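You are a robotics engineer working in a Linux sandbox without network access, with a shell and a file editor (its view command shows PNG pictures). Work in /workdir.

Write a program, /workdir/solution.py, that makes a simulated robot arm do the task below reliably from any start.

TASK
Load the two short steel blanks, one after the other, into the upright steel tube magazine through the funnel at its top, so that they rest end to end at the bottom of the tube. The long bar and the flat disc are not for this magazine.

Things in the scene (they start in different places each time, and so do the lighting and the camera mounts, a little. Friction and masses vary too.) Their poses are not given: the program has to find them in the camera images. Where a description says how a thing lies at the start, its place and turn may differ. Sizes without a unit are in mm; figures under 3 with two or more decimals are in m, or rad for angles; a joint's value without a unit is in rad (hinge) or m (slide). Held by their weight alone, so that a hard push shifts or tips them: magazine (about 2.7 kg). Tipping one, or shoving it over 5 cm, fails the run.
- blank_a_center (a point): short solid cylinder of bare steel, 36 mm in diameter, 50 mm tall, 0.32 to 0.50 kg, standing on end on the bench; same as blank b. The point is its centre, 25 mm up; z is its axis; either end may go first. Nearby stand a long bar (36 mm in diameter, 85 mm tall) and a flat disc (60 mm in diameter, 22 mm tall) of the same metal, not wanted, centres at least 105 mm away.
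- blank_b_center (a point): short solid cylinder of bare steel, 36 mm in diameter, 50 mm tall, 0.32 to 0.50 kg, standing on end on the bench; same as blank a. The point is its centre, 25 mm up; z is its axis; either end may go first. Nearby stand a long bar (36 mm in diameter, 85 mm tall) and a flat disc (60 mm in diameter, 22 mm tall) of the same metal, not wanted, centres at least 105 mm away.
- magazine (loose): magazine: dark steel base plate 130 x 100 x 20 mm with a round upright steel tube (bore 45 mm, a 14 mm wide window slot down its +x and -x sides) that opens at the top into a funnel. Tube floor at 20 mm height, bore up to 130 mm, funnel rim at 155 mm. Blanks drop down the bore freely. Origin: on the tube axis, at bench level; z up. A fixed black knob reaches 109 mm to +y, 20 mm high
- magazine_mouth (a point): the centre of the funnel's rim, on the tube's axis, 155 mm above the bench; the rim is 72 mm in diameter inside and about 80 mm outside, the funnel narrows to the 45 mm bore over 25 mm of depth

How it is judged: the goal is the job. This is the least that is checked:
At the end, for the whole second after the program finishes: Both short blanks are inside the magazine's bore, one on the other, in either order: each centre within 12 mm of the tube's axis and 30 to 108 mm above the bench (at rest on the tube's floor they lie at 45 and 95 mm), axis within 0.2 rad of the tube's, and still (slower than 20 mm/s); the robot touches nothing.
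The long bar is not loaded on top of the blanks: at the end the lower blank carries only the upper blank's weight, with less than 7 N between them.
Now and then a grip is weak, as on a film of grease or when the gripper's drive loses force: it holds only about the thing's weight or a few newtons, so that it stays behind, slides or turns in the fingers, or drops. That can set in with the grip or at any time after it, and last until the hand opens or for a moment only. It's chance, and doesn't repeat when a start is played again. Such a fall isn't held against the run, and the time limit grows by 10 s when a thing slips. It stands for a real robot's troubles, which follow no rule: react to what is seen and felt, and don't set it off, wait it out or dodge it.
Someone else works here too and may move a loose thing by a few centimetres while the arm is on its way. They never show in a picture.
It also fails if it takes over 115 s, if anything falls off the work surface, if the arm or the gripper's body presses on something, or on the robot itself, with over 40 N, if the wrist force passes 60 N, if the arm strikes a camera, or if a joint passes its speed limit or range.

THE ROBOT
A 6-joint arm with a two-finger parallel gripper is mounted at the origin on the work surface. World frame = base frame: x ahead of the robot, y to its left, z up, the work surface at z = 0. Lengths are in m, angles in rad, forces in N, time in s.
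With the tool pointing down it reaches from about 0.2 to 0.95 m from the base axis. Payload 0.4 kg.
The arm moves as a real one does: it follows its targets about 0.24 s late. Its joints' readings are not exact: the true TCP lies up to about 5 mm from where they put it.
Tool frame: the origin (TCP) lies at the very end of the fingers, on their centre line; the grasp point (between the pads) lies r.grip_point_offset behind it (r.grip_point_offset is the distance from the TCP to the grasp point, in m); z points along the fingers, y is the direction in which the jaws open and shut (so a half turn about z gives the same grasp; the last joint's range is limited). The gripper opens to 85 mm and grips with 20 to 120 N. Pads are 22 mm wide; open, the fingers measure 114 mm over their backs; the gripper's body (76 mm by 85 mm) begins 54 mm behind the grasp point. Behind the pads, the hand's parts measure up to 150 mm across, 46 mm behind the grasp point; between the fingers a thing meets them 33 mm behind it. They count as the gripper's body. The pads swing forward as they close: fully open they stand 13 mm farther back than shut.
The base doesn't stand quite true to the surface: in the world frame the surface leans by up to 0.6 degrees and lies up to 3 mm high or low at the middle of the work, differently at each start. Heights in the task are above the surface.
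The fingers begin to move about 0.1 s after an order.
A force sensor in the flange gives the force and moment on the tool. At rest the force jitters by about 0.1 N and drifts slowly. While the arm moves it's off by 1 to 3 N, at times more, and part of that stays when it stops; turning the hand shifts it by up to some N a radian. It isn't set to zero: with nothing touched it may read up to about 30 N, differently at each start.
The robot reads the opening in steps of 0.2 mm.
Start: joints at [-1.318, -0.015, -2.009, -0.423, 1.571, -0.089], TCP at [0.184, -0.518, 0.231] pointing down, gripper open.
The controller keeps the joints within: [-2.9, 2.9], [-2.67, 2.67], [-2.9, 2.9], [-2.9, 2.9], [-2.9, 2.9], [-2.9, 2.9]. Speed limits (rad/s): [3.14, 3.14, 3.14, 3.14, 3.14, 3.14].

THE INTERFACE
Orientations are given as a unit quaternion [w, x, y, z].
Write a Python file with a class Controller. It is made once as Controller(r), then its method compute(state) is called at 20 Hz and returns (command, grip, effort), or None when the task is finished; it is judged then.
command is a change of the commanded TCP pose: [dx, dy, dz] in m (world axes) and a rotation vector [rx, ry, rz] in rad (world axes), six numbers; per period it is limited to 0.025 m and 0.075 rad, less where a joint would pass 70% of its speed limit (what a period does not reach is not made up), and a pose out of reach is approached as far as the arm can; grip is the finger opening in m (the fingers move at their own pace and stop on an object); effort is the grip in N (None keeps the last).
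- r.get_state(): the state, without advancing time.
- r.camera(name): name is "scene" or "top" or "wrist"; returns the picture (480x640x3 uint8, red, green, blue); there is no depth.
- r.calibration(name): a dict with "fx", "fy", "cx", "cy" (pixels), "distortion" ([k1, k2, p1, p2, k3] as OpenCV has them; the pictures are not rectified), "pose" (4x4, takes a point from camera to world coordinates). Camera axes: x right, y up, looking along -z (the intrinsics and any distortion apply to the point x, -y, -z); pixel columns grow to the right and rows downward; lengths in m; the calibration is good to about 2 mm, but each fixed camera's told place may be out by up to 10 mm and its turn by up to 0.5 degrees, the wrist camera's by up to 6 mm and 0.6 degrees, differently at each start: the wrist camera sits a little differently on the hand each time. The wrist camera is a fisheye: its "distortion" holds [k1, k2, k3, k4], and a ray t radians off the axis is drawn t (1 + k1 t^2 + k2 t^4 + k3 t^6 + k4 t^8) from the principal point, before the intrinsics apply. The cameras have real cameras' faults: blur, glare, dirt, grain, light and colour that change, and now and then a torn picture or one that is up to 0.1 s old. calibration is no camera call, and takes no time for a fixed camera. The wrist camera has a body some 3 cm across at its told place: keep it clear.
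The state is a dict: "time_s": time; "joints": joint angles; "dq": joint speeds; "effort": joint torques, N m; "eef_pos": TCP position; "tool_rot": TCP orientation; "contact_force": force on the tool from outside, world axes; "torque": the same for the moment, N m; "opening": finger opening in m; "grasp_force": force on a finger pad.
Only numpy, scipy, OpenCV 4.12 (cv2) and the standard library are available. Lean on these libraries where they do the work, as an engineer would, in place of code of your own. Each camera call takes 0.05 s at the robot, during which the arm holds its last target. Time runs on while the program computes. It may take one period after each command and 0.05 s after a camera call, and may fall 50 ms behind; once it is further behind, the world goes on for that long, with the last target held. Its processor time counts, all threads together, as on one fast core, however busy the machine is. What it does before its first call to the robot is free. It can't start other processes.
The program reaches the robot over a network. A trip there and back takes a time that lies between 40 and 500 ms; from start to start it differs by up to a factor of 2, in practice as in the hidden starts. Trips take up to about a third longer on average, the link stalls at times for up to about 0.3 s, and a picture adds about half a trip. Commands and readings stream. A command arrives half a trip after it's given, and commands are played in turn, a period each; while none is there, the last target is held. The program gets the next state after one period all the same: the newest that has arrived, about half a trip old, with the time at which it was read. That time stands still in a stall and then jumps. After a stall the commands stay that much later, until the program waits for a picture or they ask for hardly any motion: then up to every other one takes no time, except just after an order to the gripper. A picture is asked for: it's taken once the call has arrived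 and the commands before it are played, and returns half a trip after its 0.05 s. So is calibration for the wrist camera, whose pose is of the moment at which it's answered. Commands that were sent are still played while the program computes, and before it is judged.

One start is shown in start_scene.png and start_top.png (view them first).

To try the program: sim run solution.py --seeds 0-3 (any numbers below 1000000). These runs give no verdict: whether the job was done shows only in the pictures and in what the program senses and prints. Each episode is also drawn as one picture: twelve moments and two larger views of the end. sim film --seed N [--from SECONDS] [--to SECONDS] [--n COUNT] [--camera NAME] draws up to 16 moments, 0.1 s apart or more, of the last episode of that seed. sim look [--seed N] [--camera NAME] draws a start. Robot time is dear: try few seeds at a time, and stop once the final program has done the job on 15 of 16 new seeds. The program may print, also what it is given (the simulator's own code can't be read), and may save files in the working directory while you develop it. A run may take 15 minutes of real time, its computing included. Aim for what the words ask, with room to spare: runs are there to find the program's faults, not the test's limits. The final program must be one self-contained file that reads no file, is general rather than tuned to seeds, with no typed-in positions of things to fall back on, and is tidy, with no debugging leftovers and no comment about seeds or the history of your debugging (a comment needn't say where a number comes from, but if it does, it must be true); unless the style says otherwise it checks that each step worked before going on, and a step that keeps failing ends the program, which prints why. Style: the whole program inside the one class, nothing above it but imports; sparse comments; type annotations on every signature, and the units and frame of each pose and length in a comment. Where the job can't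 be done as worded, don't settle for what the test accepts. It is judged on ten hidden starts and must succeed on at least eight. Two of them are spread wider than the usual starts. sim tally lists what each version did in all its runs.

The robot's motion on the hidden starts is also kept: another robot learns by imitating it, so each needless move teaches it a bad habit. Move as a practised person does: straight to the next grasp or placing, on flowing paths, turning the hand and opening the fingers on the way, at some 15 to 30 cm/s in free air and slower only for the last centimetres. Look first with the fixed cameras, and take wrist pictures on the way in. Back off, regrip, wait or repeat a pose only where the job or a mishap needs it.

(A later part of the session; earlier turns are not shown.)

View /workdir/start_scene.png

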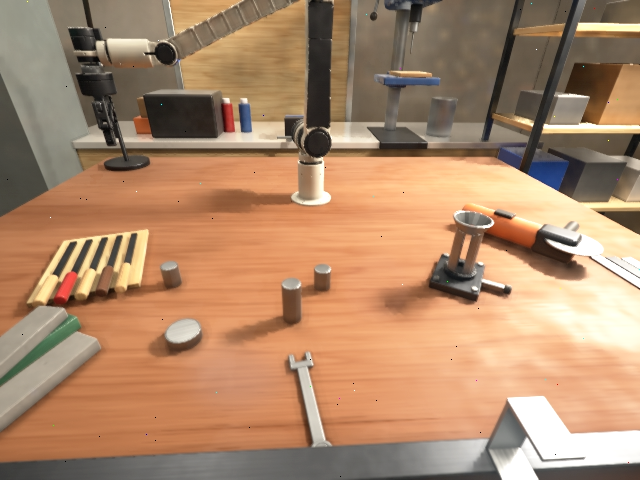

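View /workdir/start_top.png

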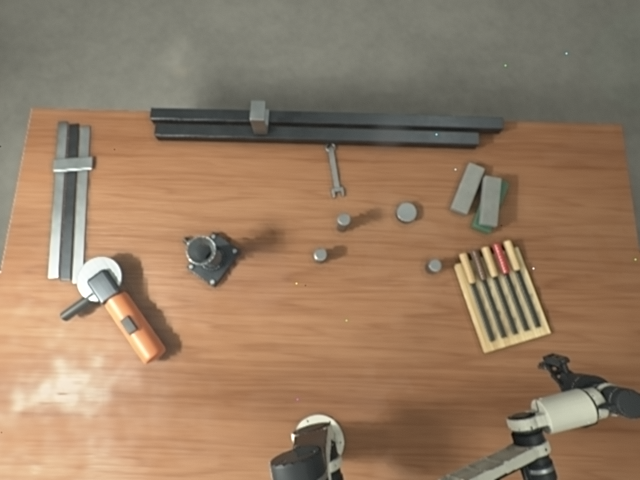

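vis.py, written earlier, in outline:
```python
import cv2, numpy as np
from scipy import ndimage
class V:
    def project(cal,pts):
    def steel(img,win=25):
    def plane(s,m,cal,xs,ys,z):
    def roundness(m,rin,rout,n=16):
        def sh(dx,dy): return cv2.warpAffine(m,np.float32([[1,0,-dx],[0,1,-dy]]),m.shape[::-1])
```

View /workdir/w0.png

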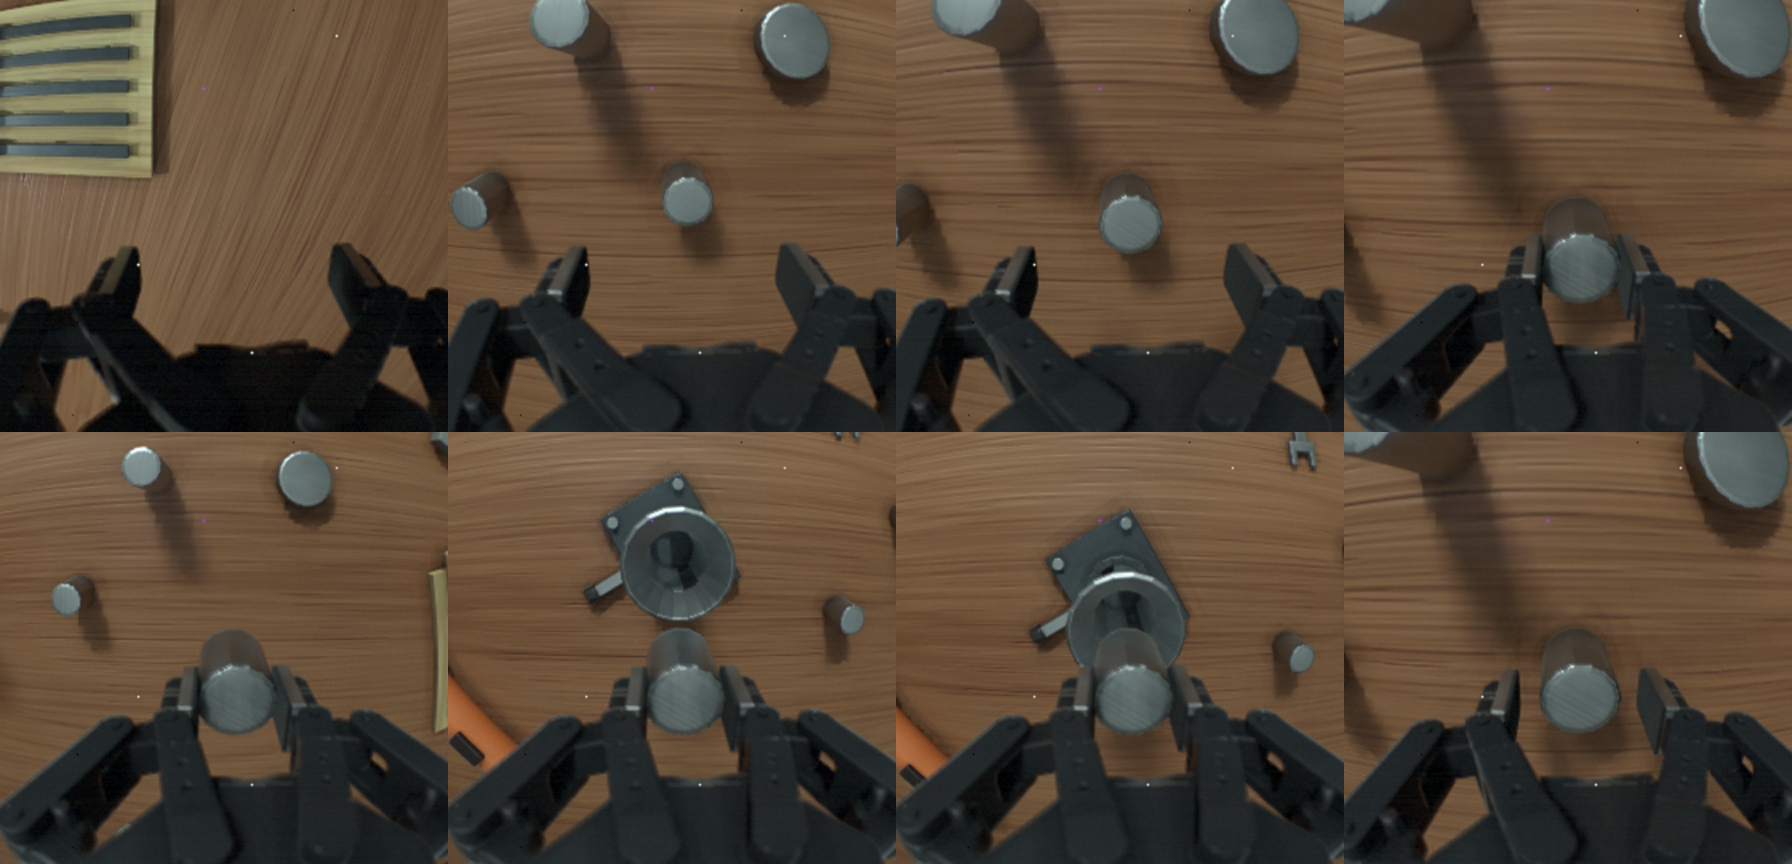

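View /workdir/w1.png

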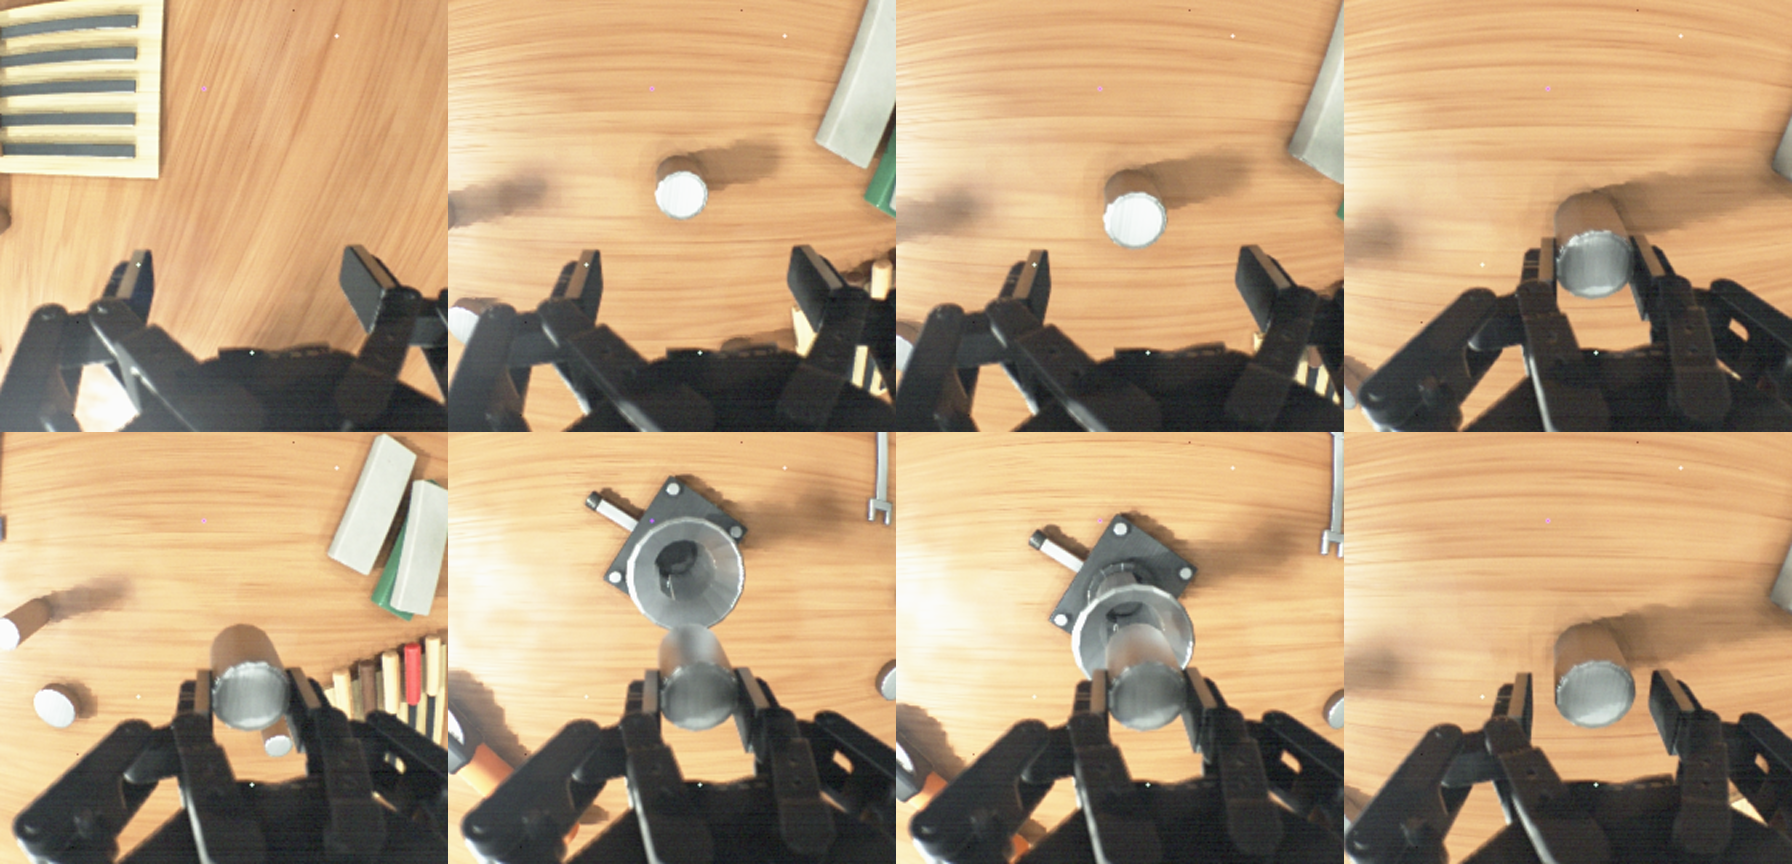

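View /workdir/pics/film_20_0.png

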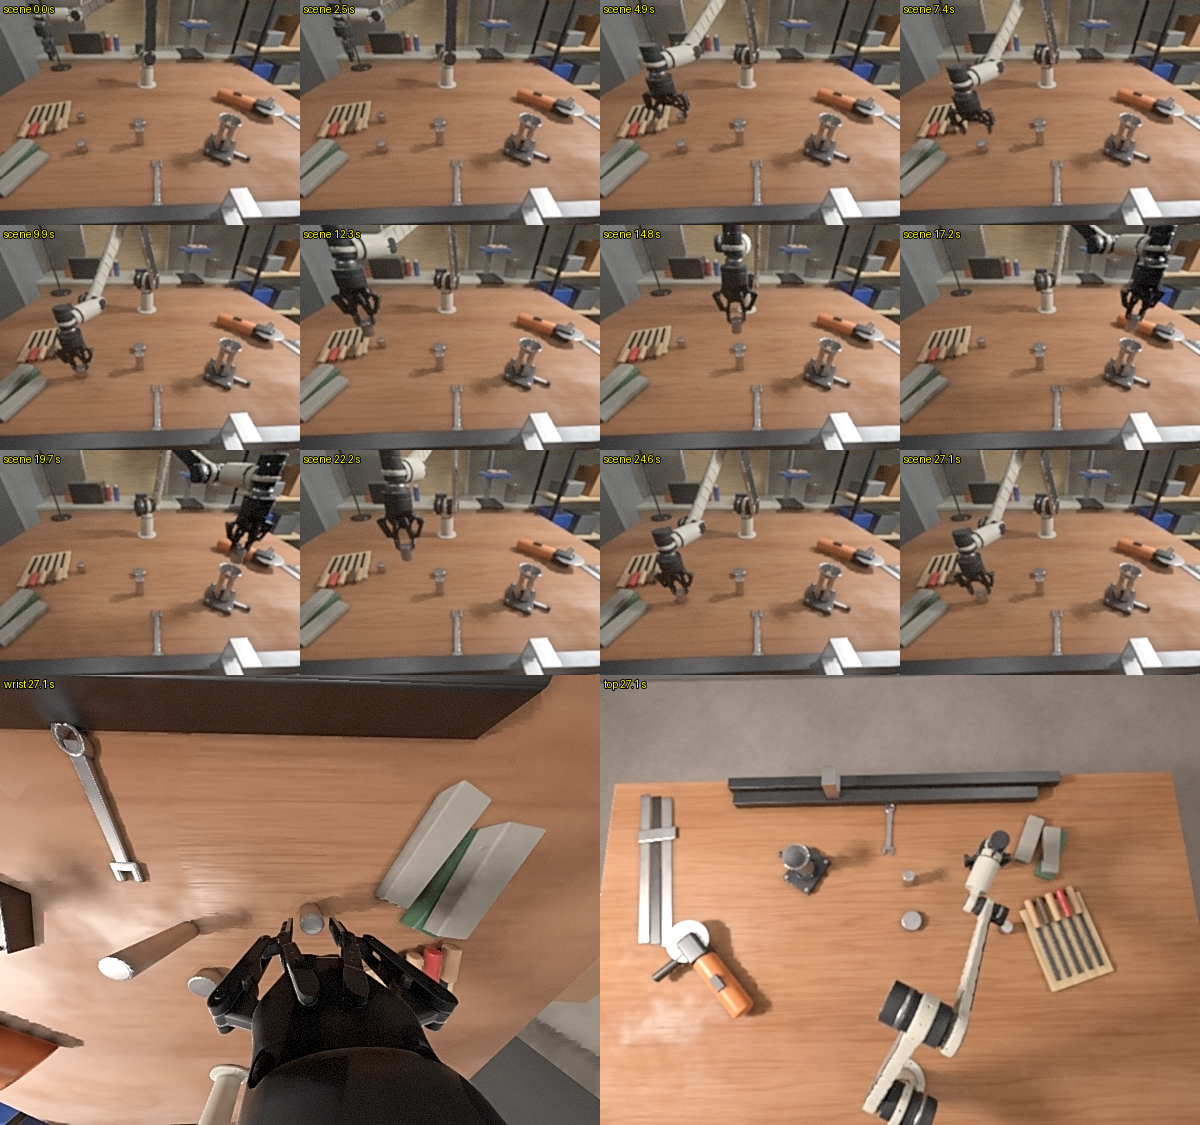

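```bash
cd /workdir; cat > zoom.py <<'E'
import pickle,glob,cv2,numpy as np
from vis import V
from scipy.spatial.transform import Rotation as R
v=V(); rows=[]
for f in sorted(glob.glob('log/e_*.pkl')):
    log,pics=pickle.load(open(f,'rb')); row=[]
    def crop(im,x,y,w=90): return cv2.resize(im[y:y+w,x:x+w,::-1],(450,450),interpolation=cv2.INTER_CUBIC)
    tag,im,st,cal,st2=pics[1]
    Rm=R.from_quat(st2['tool_rot'],scalar_first=True)
    for sg,x in ((1,240),(-1,385)):
        c=crop(im,x,265)
        P=np.array([[11,50,-45],[11,50,-13],[11,42.7,-13],[-11,42.7,-13],[-11,42.7,-50]])*[1,sg,1]/1000
        uv=(v.project(cal,Rm.apply(P)+st2['eef_pos'])-[x,265]+.5)*5
        cv2.polylines(c,[np.int32(uv)],False,(0,255,0),1); row.append(c)
    row+= [crop(im,305,210),crop(pics[5][1],300,170)]
    rows.append(np.hstack(row))
cv2.imwrite('z.png',np.vstack(rows))
E
python3 zoom.py
```

View /workdir/z.png

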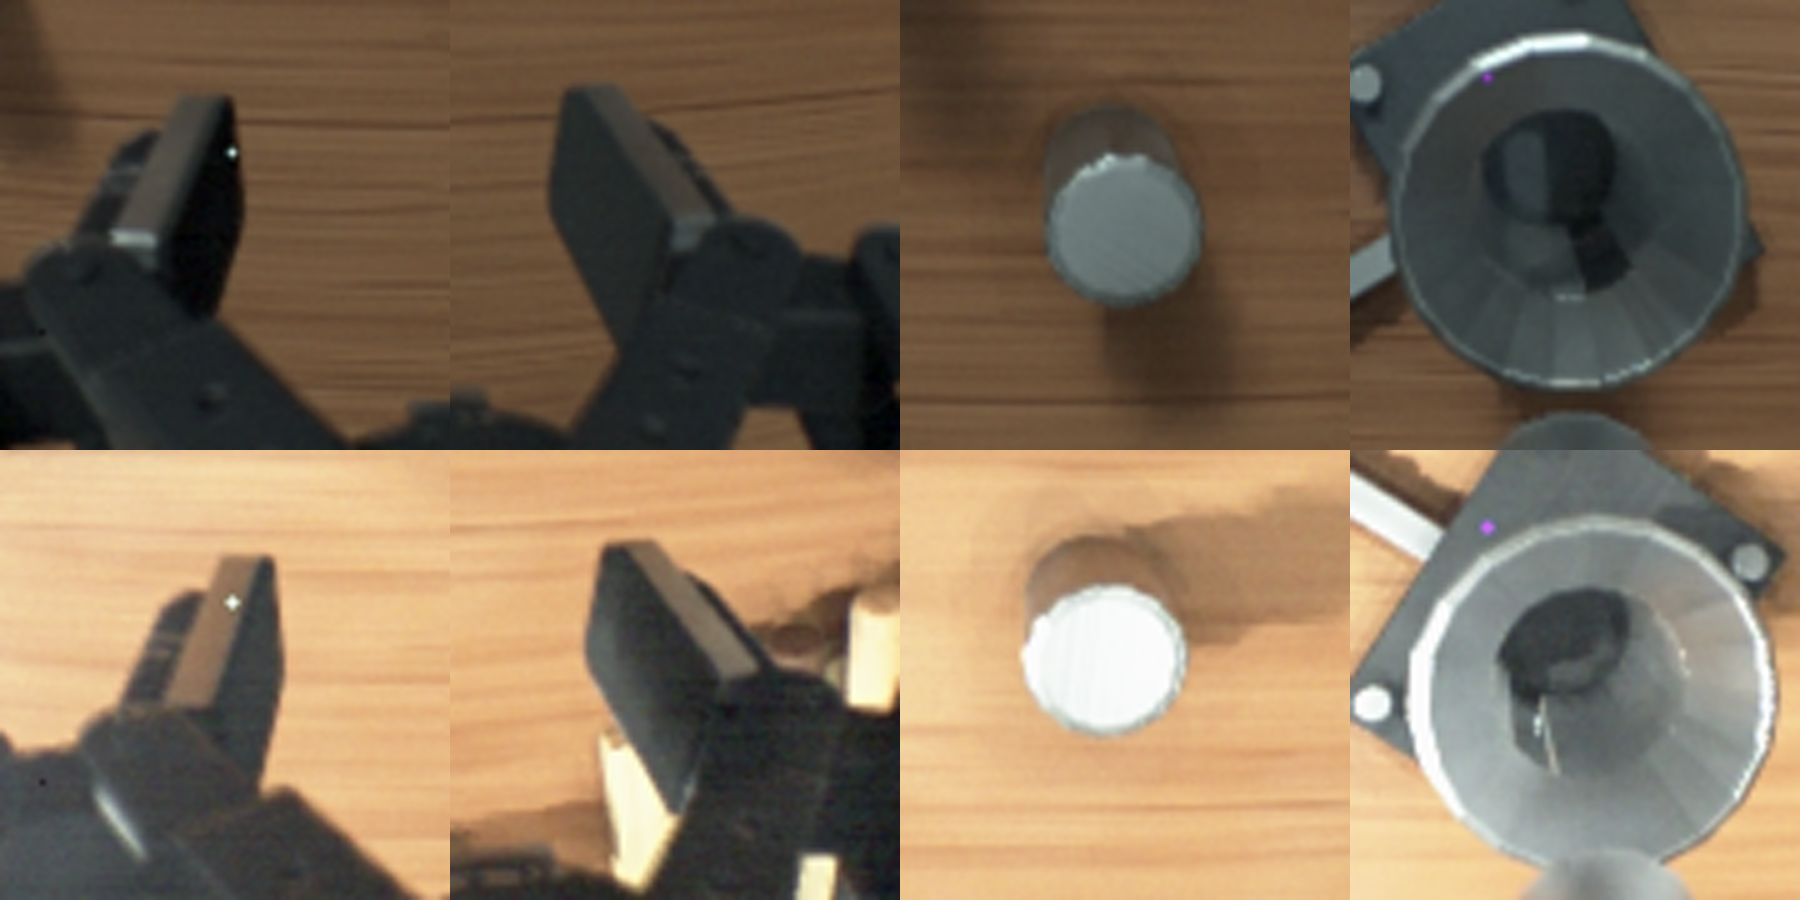

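```bash
cd /workdir; cat > fit.py <<'E'
import pickle,glob,cv2,numpy as np,time
from vis import V
from scipy.spatial.transform import Rotation as R
v=V(); np.set_printoptions(precision=1,suppress=True)
def snap(maps,cal,pts,out,span,step):
    uv=v.project(cal,pts); n=v.project(cal,pts+out*1e-3)-uv
    return n
def fit(maps,cal,pts,tang,span,step,basis=np.eye(3)):
    uv=v.project(cal,pts); t=v.project(cal,pts+tang*1e-3)-uv; t/=np.linalg.norm(t,axis=1,keepdims=True)
    n=np.c_[-t[:,1],t[:,0]]
    best=np.zeros(3)
    for w,(sp,st) in zip((1.5,1.,1.),((span,step),(np.minimum(span,[step*1.5,step*1.5,step*4]),step/3),(np.minimum(span,[step/2,step/2,step*2]),step/6))):
        g=np.stack(np.meshgrid(*[np.arange(-a,a+1e-9,st*k) for a,k in zip(sp,(1,1,2))]),-1).reshape(-1,3)@basis+best
        uv=v.project(cal,pts+g[:,None])
        d=(cv2.remap(maps,uv+n*w,None,cv2.INTER_LINEAR)-cv2.remap(maps,uv-n*w,None,cv2.INTER_LINEAR)).reshape(len(g),len(pts),-1)
        e=np.maximum(d,0).sum(2); sc=(e/(e+.4)).mean(1); best=g[sc.argmax()]
    return best,sc.max()
def ring(c,r,n=64):
    a=np.arange(n)*2*np.pi/n; return c+r*np.c_[np.cos(a),np.sin(a),0*a],np.c_[-np.sin(a),np.cos(a),0*a]
def pads():
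    P=[];T=[]
    for sg in (1,-1):
        c=np.array([[11,49.5,-22],[11,49.5,-13],[11,42.7,-13],[-11,42.7,-13],[-11,42.7,-35]])*[1,sg,1]/1000
        c=c[::sg]
        for a,b in zip(c,c[1:]):
            u=np.linspace(.15,.85,8)[:,None]; P.append(a+(b-a)*u); T.append(np.tile((b-a)/np.linalg.norm(b-a),(8,1)))
    return np.vstack(P),np.vstack(T)
def sight(cal,p):
    d=cal['pose'][:3,3]-p; return np.array([[1,0,0],[0,1,0],d/d[2]])
if __name__=='__main__':
  rows=[]
  for f in sorted(glob.glob('log/e_*.pkl')):
    log,pics=pickle.load(open(f,'rb')); row=[]
    def crop(im,P,cal,w=90):
        uv=v.project(cal,P); x,y=(uv.mean(0)-w/2).astype(int)
        c=cv2.resize(im[y:y+w,x:x+w,::-1],(450,450),interpolation=cv2.INTER_CUBIC)
        for q in (uv-[x,y]+.5)*5: cv2.circle(c,np.int32(q),1,(0,255,0),-1)
        return c
    for k in (0,2,1):
        tag,im,st,cal,st2=pics[k]
        Rm=R.from_quat(st2['tool_rot'],scalar_first=True); T=np.eye(4);T[:3,:3]=Rm.as_matrix();T[:3,3]=st2['eef_pos']
        hc=dict(cal,pose=np.linalg.inv(T)@cal['pose'])
        P,Tn=pads(); red=np.log(cv2.GaussianBlur(im[...,0].astype(np.float32),(0,0),.7)+10)
        t0=time.process_time(); d,sc=fit(red,hc,P,Tn,np.array([.009,.009,.009]),.001); print(tag,d*1000,'%.2f'%sc,time.process_time()-t0)
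    row+=[crop(im,P[:32]+d,hc),crop(im,P[32:]+d,hc)]
    hc['pose'][:3,3]-=d
    for k in (1,2,3,4,5,6):
        tag,im,st,cal,st2=pics[k]
        T[:3,:3]=R.from_quat(st2['tool_rot'],scalar_first=True).as_matrix();T[:3,3]=st2['eef_pos']; cal=dict(cal,pose=T@hc['pose'])
        S=v.steel(im,51); L=np.log(cv2.GaussianBlur(im[...,1].astype(np.float32),(0,0),.7)+10)
        if k<5:
            c=np.r_[st2['eef_pos'][:2],.05 if k<4 else st2['eef_pos'][2]+.02]; P,Tn=ring(c,.018); dd,sc=fit(S,cal,P,-Tn,np.array([.015,.015,.012]),.0015,sight(cal,c))
        else:
            c=np.r_[pics[6][4]['eef_pos'][:2],.155]; P,Tn=ring(c,.04); dd,sc=fit(np.dstack([S,L]),cal,P,-Tn,np.array([.02,.02,.012]),.0015,sight(cal,c))
        print('  ',tag,(c+dd)*1000,'%.2f'%sc,(c+dd-st2['eef_pos'])*1000)
        if k in(1,5): row.append(crop(im,P+dd,cal))
    rows.append(np.hstack(row))
  cv2.imwrite('z.png',np.vstack(rows))
E
python3 fit.py
```

View /workdir/z.png

```text
start [-3.2 -5.2 -5. ] 0.56 0.09282244299999998
low [-3.5 -5.2 -4. ] 0.51 0.07111083299999987
hover [-3.7 -5.2 -3.7] 0.50 0.06721716900000008
   hover [ 475. -122.   45.] 0.57 [ -2.8  -8.  -77.6]
   low [ 474.7 -121.5   43.5] 0.57 [ -0.3  -1.7 -34.2]
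   grip [ 475.1 -119.6   44. ] 0.38 [-0.8 -0.  12.6]
   up [ 474.8 -119.6  245. ] 0.33 [-0.1  0.1 12.5]
   fun-40 [540.1 253.1 142. ] 0.61 [ 42.1  -1.3 -90.6]
   fun [539.3 253.9 141.5] 0.44 [  1.7  -1.2 -71.1]
start [-4.2  0.8 -5. ] 0.47 0.0714303799999998
low [-4.5  1.  -4.7] 0.52 0.07091953200000001
hover [-4.5  1.  -4.7] 0.51 0.07206210199999985
   hover [ 632.2 -264.2   41.5] 0.60 [  1.8   2.1 -81.1]
   low [ 631.  -265.5   39.5] 0.59 [  1.5   1.7 -38.3]
   grip [ 630.3 -267.2   40. ] 0.47 [0.2 0.1 8.7]
   up [ 630.  -267.   241.3] 0.46 [0.7 0.2 9. ]
   fun-40 [642.5 285.2 145. ] 0.52 [ 36.1  -0.6 -87.6]
   fun [641.3 287.1 145.5] 0.44 [ -4.8   0.7 -67.1]
```

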